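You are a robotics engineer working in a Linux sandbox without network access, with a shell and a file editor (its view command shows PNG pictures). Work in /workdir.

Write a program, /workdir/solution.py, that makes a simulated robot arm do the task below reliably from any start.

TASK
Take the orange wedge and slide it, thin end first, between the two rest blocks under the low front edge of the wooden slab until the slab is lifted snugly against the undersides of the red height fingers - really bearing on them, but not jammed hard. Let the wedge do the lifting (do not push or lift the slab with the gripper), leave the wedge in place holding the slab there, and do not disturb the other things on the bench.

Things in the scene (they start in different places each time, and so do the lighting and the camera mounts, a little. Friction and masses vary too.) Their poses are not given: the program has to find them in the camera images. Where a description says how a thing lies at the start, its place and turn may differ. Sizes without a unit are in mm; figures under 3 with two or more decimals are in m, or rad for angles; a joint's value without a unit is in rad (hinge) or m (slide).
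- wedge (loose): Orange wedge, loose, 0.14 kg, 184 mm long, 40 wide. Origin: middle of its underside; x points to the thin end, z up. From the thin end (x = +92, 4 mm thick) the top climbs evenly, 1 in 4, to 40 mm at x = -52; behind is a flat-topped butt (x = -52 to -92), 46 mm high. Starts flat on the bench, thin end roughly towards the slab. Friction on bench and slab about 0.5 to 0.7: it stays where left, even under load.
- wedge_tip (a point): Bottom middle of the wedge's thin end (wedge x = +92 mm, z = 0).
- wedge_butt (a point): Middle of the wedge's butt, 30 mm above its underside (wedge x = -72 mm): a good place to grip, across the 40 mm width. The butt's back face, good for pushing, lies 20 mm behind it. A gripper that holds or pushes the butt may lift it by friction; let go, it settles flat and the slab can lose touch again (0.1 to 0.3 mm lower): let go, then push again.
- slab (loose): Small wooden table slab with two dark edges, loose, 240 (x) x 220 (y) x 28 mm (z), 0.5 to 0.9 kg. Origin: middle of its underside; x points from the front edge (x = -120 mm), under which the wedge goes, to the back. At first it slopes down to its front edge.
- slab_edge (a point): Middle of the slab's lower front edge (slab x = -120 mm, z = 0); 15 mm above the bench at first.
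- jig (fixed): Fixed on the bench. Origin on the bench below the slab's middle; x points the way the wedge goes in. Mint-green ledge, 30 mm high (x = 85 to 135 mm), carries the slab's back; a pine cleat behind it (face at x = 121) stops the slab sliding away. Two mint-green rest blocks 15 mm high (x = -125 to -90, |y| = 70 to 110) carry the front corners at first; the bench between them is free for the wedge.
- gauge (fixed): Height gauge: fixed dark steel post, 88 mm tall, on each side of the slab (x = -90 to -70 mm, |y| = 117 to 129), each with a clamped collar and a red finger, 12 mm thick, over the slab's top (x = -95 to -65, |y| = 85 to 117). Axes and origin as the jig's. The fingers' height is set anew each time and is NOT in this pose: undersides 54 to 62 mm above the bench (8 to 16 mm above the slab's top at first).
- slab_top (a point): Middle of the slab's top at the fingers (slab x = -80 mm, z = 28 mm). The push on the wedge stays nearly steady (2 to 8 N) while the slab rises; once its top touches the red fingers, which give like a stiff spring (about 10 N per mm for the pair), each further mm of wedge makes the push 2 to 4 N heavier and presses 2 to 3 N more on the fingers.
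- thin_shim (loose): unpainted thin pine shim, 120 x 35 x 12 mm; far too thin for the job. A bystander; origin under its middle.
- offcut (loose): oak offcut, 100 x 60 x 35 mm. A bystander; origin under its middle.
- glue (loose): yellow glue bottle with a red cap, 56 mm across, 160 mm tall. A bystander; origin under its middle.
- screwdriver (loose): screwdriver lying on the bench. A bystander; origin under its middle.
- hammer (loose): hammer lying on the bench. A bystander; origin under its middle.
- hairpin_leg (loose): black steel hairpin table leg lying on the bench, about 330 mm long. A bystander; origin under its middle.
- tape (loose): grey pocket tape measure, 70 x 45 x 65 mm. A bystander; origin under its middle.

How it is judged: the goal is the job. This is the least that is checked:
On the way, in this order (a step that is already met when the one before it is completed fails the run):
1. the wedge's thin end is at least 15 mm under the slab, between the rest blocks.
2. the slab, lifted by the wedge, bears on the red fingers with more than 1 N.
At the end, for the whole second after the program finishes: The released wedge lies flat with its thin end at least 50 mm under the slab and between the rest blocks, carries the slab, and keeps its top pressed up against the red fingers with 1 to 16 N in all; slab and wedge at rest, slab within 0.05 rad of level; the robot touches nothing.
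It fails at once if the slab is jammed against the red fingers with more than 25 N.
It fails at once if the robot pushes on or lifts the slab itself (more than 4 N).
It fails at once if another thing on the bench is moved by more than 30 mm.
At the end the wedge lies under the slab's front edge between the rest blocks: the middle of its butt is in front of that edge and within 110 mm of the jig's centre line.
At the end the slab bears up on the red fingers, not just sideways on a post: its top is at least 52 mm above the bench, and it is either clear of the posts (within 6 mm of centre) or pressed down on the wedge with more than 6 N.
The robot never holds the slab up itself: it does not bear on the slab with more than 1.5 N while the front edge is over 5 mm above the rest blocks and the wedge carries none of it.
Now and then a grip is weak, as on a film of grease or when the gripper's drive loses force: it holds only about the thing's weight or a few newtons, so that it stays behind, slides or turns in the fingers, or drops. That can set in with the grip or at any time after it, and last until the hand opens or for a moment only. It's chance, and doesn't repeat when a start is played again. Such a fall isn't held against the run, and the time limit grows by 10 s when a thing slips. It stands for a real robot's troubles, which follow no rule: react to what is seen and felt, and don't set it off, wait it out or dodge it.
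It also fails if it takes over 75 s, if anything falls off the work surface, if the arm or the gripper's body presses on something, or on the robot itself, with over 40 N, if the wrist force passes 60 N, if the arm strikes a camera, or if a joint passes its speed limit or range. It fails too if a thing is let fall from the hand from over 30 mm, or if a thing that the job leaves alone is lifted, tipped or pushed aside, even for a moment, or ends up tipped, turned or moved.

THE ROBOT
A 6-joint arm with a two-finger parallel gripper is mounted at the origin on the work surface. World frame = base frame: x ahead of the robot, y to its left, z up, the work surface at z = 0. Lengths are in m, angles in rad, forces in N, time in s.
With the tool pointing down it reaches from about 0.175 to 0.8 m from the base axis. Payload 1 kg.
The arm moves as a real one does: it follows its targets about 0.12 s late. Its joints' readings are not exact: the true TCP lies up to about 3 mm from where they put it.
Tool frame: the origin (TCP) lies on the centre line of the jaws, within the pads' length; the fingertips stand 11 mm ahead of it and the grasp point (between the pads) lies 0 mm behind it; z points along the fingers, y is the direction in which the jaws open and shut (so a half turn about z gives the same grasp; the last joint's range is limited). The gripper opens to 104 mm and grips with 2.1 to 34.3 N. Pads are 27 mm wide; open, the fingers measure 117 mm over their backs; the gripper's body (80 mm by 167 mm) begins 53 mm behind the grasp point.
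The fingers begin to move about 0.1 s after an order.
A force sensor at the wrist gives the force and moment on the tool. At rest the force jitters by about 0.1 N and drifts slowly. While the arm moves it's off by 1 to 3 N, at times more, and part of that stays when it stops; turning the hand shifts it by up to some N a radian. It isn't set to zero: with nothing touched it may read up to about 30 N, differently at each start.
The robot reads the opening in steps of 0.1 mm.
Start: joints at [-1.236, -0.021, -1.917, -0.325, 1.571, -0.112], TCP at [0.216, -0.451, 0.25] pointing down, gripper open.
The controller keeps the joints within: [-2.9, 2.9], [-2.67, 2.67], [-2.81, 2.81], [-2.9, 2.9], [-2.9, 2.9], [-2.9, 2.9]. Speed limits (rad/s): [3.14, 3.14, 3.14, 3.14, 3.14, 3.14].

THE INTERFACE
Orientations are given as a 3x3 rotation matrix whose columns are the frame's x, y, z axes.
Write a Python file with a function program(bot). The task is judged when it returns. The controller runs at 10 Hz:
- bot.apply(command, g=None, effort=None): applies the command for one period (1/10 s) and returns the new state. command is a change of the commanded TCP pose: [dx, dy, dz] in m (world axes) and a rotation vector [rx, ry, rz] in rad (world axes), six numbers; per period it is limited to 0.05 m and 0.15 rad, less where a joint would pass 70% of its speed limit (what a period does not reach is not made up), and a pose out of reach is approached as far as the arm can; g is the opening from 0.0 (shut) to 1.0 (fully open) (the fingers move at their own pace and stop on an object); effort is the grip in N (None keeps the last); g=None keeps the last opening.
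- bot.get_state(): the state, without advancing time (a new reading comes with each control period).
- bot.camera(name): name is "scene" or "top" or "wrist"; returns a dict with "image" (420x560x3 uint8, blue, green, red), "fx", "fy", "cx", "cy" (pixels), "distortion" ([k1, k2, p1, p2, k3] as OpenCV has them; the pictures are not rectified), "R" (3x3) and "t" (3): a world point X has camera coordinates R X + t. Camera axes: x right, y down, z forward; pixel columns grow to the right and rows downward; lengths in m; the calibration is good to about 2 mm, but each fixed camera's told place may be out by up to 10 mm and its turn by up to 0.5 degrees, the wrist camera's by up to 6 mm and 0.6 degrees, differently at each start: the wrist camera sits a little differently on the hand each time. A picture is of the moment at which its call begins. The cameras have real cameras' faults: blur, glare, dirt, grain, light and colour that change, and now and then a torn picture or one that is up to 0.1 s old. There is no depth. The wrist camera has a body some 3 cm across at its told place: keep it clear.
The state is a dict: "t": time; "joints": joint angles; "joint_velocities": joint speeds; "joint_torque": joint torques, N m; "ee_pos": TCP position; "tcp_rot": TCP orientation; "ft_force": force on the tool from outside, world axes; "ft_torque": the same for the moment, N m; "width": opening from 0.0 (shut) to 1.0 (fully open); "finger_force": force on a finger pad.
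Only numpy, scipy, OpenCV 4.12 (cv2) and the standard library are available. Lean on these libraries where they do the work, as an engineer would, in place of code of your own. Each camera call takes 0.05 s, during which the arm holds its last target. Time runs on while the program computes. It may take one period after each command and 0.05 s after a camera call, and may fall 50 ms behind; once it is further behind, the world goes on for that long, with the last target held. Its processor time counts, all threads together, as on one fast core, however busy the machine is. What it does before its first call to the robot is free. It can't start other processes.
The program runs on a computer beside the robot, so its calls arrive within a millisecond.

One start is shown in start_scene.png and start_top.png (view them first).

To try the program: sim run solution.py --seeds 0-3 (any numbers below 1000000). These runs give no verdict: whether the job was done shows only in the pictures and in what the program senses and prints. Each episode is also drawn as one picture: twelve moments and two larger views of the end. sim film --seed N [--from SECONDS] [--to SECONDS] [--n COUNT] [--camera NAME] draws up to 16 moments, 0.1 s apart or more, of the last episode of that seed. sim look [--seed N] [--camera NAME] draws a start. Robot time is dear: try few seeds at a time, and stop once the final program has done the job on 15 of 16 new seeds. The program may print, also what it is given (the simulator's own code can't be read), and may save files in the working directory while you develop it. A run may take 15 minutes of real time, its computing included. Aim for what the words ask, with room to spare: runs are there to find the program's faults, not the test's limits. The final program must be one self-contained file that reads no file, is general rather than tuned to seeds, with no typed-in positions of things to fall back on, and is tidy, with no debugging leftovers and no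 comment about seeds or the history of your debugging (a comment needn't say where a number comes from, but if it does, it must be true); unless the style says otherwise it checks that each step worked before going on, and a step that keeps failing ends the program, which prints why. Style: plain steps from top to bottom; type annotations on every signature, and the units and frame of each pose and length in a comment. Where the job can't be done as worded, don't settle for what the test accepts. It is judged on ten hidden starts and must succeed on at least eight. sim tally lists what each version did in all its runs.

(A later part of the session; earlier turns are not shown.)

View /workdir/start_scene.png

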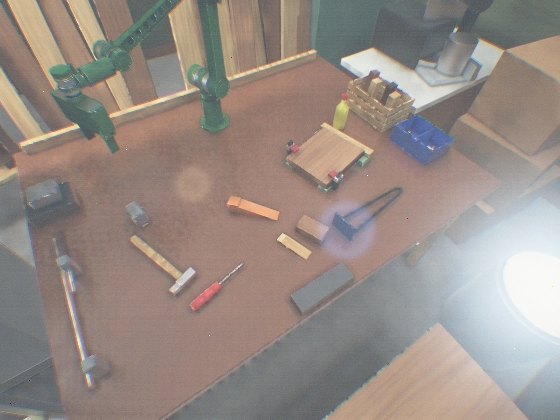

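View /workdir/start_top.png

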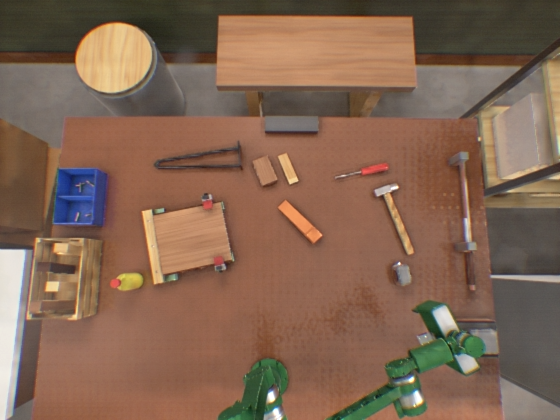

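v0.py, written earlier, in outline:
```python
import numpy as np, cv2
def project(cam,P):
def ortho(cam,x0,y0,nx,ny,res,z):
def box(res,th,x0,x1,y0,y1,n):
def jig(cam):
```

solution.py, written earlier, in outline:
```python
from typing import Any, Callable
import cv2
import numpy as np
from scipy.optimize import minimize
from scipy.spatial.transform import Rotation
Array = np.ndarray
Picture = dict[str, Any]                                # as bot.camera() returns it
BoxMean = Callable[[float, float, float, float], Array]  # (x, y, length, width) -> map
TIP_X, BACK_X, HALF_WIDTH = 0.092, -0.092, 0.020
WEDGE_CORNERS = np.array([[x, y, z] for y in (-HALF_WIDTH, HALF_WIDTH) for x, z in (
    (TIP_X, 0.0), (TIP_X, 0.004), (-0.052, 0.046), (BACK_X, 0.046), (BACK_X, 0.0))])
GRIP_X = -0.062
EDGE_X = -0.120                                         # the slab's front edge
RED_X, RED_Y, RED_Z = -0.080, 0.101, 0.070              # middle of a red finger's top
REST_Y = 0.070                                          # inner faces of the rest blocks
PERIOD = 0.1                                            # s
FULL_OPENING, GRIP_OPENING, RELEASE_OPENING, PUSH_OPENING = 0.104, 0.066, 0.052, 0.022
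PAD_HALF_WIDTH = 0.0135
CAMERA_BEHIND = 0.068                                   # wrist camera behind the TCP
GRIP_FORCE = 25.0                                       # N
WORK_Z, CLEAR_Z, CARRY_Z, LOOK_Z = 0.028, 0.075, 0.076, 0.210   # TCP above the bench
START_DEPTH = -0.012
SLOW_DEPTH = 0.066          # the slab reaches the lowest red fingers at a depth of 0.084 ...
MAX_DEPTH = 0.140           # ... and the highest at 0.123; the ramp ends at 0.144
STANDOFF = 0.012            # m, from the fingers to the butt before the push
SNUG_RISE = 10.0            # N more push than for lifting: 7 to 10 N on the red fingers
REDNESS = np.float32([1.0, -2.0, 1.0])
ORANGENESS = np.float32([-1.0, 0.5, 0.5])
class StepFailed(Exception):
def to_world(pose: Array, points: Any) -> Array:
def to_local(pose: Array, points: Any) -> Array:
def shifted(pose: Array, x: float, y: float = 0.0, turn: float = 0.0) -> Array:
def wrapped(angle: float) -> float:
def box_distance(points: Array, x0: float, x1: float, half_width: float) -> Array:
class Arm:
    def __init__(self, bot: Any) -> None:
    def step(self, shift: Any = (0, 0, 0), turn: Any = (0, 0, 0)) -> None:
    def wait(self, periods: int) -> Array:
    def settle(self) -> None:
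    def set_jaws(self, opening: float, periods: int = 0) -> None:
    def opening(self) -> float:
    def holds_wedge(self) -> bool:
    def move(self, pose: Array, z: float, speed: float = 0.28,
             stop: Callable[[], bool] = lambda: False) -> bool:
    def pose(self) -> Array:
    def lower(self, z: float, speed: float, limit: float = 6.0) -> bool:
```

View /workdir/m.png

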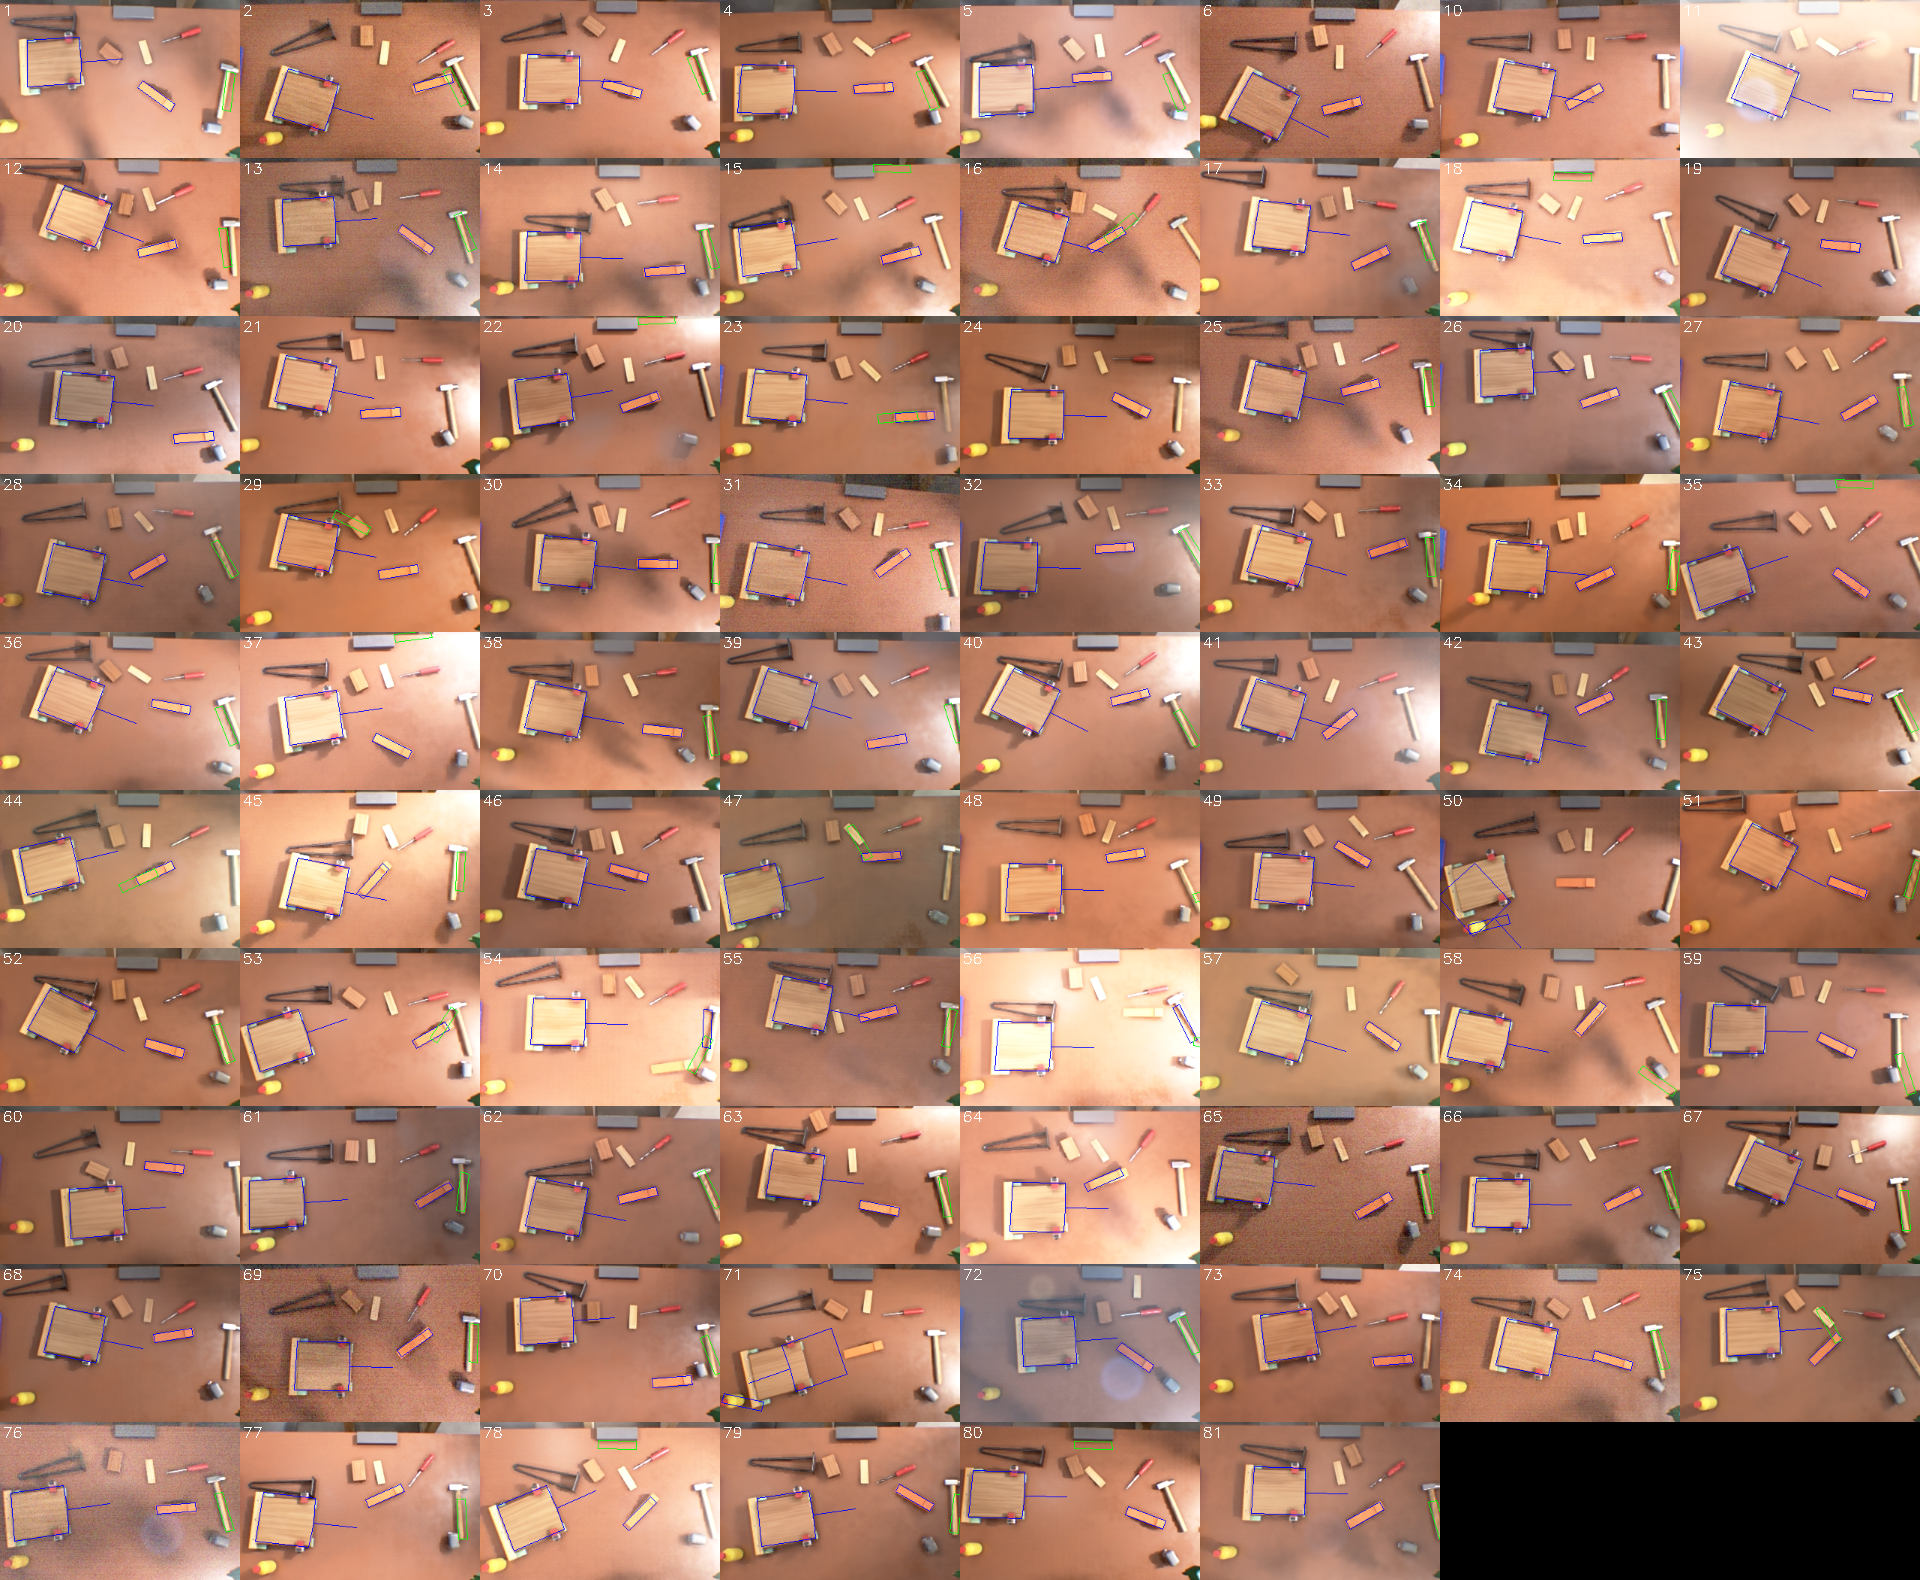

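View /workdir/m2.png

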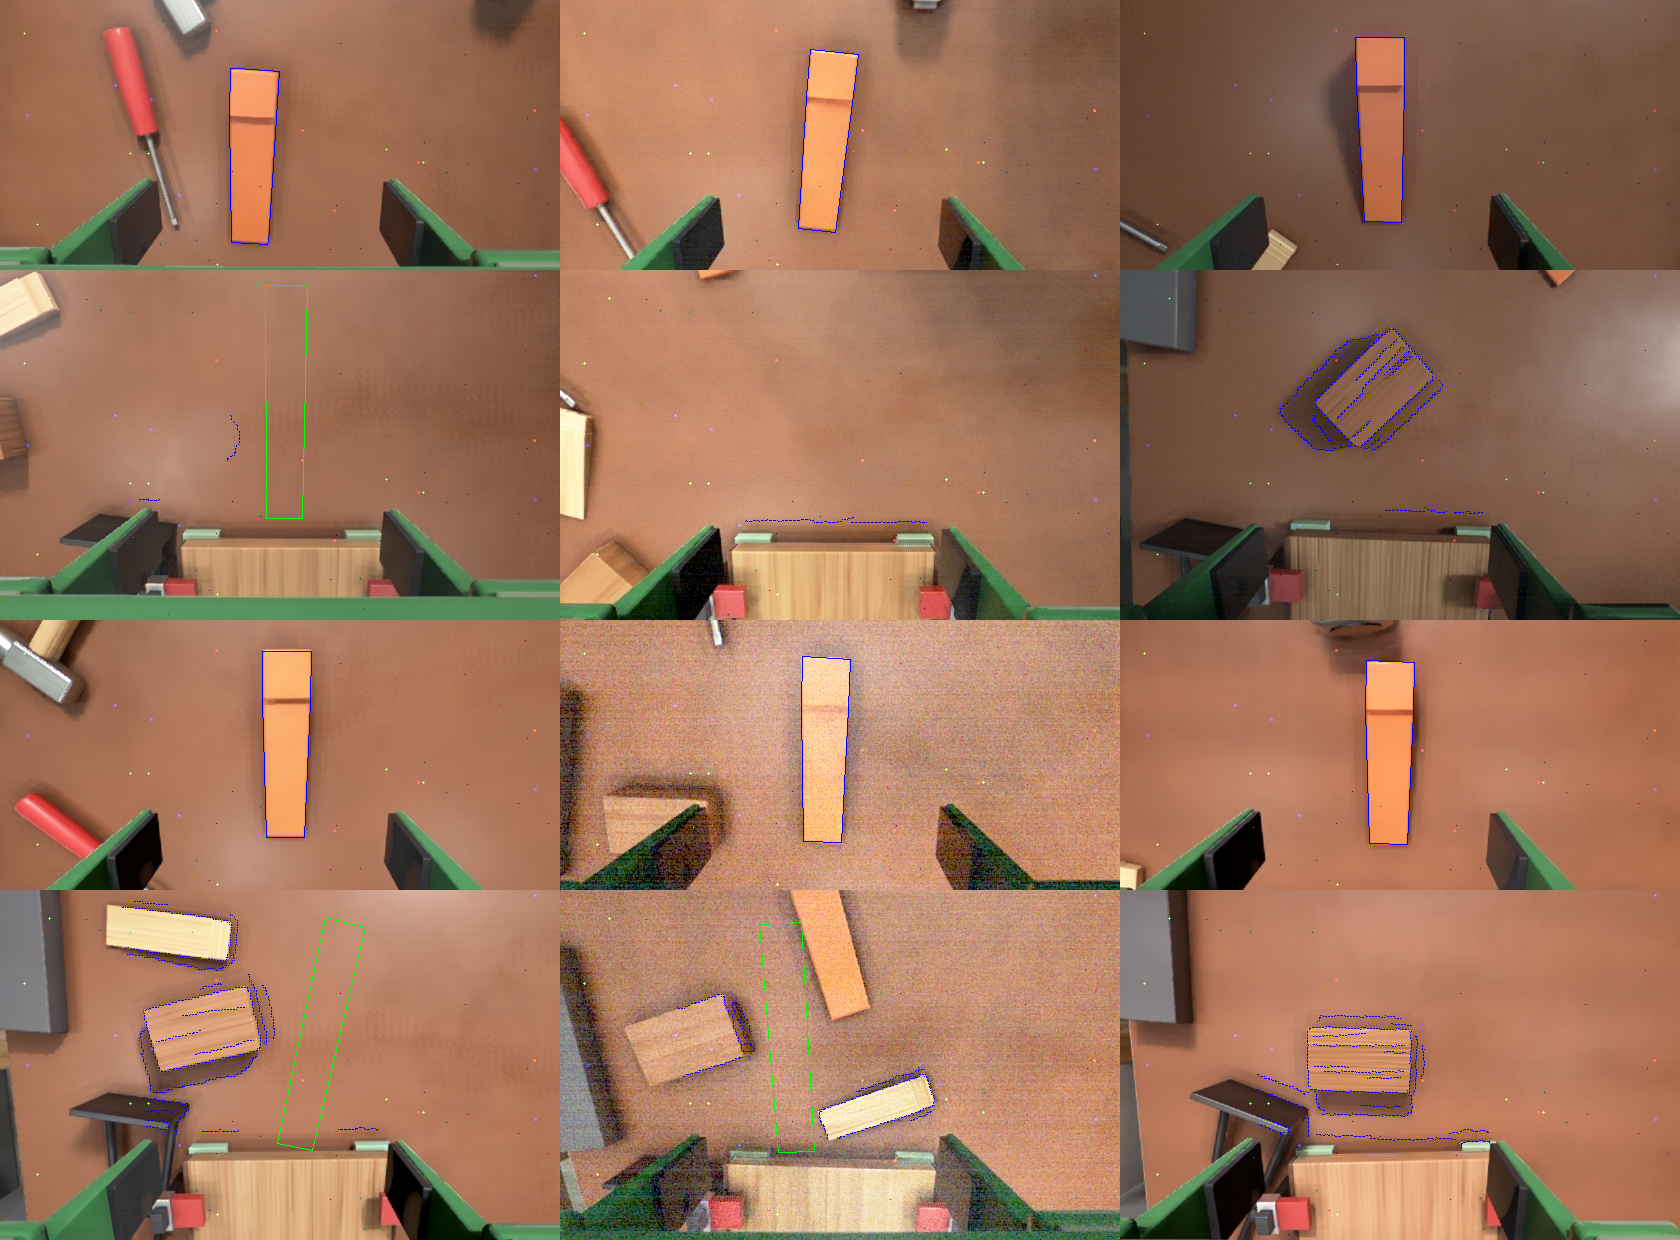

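```bash
cd /workdir; cat > t_avg.py <<'E'
import solution as S,glob,cv2,numpy as np,pickle
from v0 import TOP
A=[];ex=[]
for f in sorted(glob.glob('looks/top_*'),key=lambda f:int(f[10:-4])):
    cam=dict(TOP,image=cv2.imread(f))
    J=S.search(cam,S.REDNESS,.065,S.jig_score,np.array([.55,.25,1.57]),.25,.6)[0]
    p=S.sample(cam['image'],S.project(cam,S.to_world(J,S.grid(np.arange(-.2,.25,.001),np.arange(-.2,.2,.001),.065)))).astype(np.float32)
    A.append(p)
    if f[10:-4] in('50','71'): ex.append(p)
ims=[np.mean(A,0)]+ex
g=lambda a:cv2.cvtColor(np.clip(a*1.5+100,0,255).astype(np.uint8),8)
cv2.imwrite('m.png',np.vstack([np.hstack(ims).astype(np.uint8),np.hstack([g(i@S.REDNESS) for i in ims])]))
for f in sorted(glob.glob('data/p_*')):
    d=pickle.load(open(f,'rb')); j,w=d['rough']
    for c in('top','scene'):
        print(c,j.round(2),[x.round(2) for x in S.search(d[c],S.REDNESS,.065,S.jig_score,np.array([.45,0,0]),.48,np.pi)[:1]],w.round(2),[S.search(d[c],np.float32(col),.025,S.wedge_score,S.shifted(j,-.5),.38,np.radians(85))[0].round(2) for col in([-1,.5,.5],[-1,.8,.2],[-1,1,0])])
for col in([-1,.7,.3],[-1,.85,.15],[-1,1,0]):
  bad=[]
  for f in sorted(glob.glob('looks/top_*'),key=lambda f:int(f[10:-4])):
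    cam=dict(TOP,image=cv2.imread(f)); c=np.array([.52,-.25,1.57])
    a=S.search(cam,np.float32([-1,.6,.4]),.025,S.wedge_score,np.array([.52,-.23,1.57]),.2,1.0)[0]
    b=S.search(cam,np.float32(col),.025,S.wedge_score,c,.38,np.radians(85))[0]
    if np.linalg.norm(a[:2]-b[:2])>.03: bad.append(f[10:-4])
  print(col,bad)
E
python3 t_avg.py
```

View /workdir/m.png

```text
top [0.47 0.27 1.57] [array([0.47, 0.27, 1.57])] [ 0.59 -0.31  1.57] [array([ 0.57, -0.49,  0.35]), array([ 0.57, -0.49,  0.44]), array([ 0.57, -0.49,  0.44])]
scene [0.47 0.27 1.57] [array([0.47, 0.28, 1.57])] [ 0.59 -0.31  1.57] [array([ 0.62, -0.28,  1.31]), array([ 0.63, -0.28,  1.4 ]), array([ 0.62, -0.29,  1.4 ])]
top [0.5  0.17 1.22] [array([0.5 , 0.17, 1.22])] [ 0.45 -0.33  1.57] [array([ 0.46, -0.33,  1.48]), array([ 0.46, -0.33,  1.48]), array([ 0.46, -0.33,  1.48])]
scene [0.5  0.17 1.22] [array([0.5 , 0.16, 1.22])] [ 0.45 -0.33  1.57] [array([ 0.46, -0.34,  1.31]), array([ 0.46, -0.34,  1.31]), array([ 0.46, -0.34,  1.31])]
top [0.63 0.3  1.75] [array([0.64, 0.3 , 1.66])] [ 0.49 -0.17  0.96] [array([ 0.49, -0.18,  0.96]), array([ 0.49, -0.18,  0.96]), array([ 0.49, -0.18,  0.96])]
scene [0.63 0.3  1.75] [array([0.64, 0.29, 1.75])] [ 0.49 -0.17  0.96] [array([ 0.5 , -0.19,  0.79]), array([ 0.5 , -0.19,  0.79]), array([ 0.5 , -0.19,  0.79])]
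top [0.64 0.26 1.66] [array([0.64, 0.26, 1.66])] [ 0.55 -0.25  0.87] [array([ 0.55, -0.25,  0.87]), array([ 0.55, -0.25,  0.87]), array([ 0.55, -0.25,  0.87])]
scene [0.64 0.26 1.66] [array([0.64, 0.24, 1.66])] [ 0.55 -0.25  0.87] [array([ 0.53, -0.26,  0.79]), array([ 0.53, -0.26,  0.79]), array([ 0.53, -0.25,  0.7 ])]
top [0.65 0.18 1.48] [array([0.67, 0.18, 1.4 ])] [ 0.62 -0.18  1.83] [array([ 0.62, -0.18,  1.83]), array([ 0.62, -0.18,  1.83]), array([ 0.62, -0.18,  1.83])]
scene [0.65 0.18 1.48] [array([0.66, 0.17, 1.48])] [ 0.62 -0.18  1.83] [array([ 0.64, -0.19,  1.66]), array([ 0.64, -0.19,  1.66]), array([ 0.64, -0.19,  1.66])]
top [0.65 0.27 1.66] [array([0.66, 0.27, 1.66])] [ 0.38 -0.34  1.75] [array([ 0.37, -0.33,  1.75]), array([ 0.38, -0.33,  1.66]), array([ 0.38, -0.33,  1.66])]
scene [0.65 0.27 1.66] [array([0.65, 0.27, 1.66])] [ 0.38 -0.34  1.75] [array([ 0.38, -0.33,  1.57]), array([ 0.38, -0.33,  1.57]), array([ 0.38, -0.33,  1.57])]
[-1, 0.7, 0.3] ['56']
[-1, 0.85, 0.15] ['56']
[-1, 1, 0] ['56']
```

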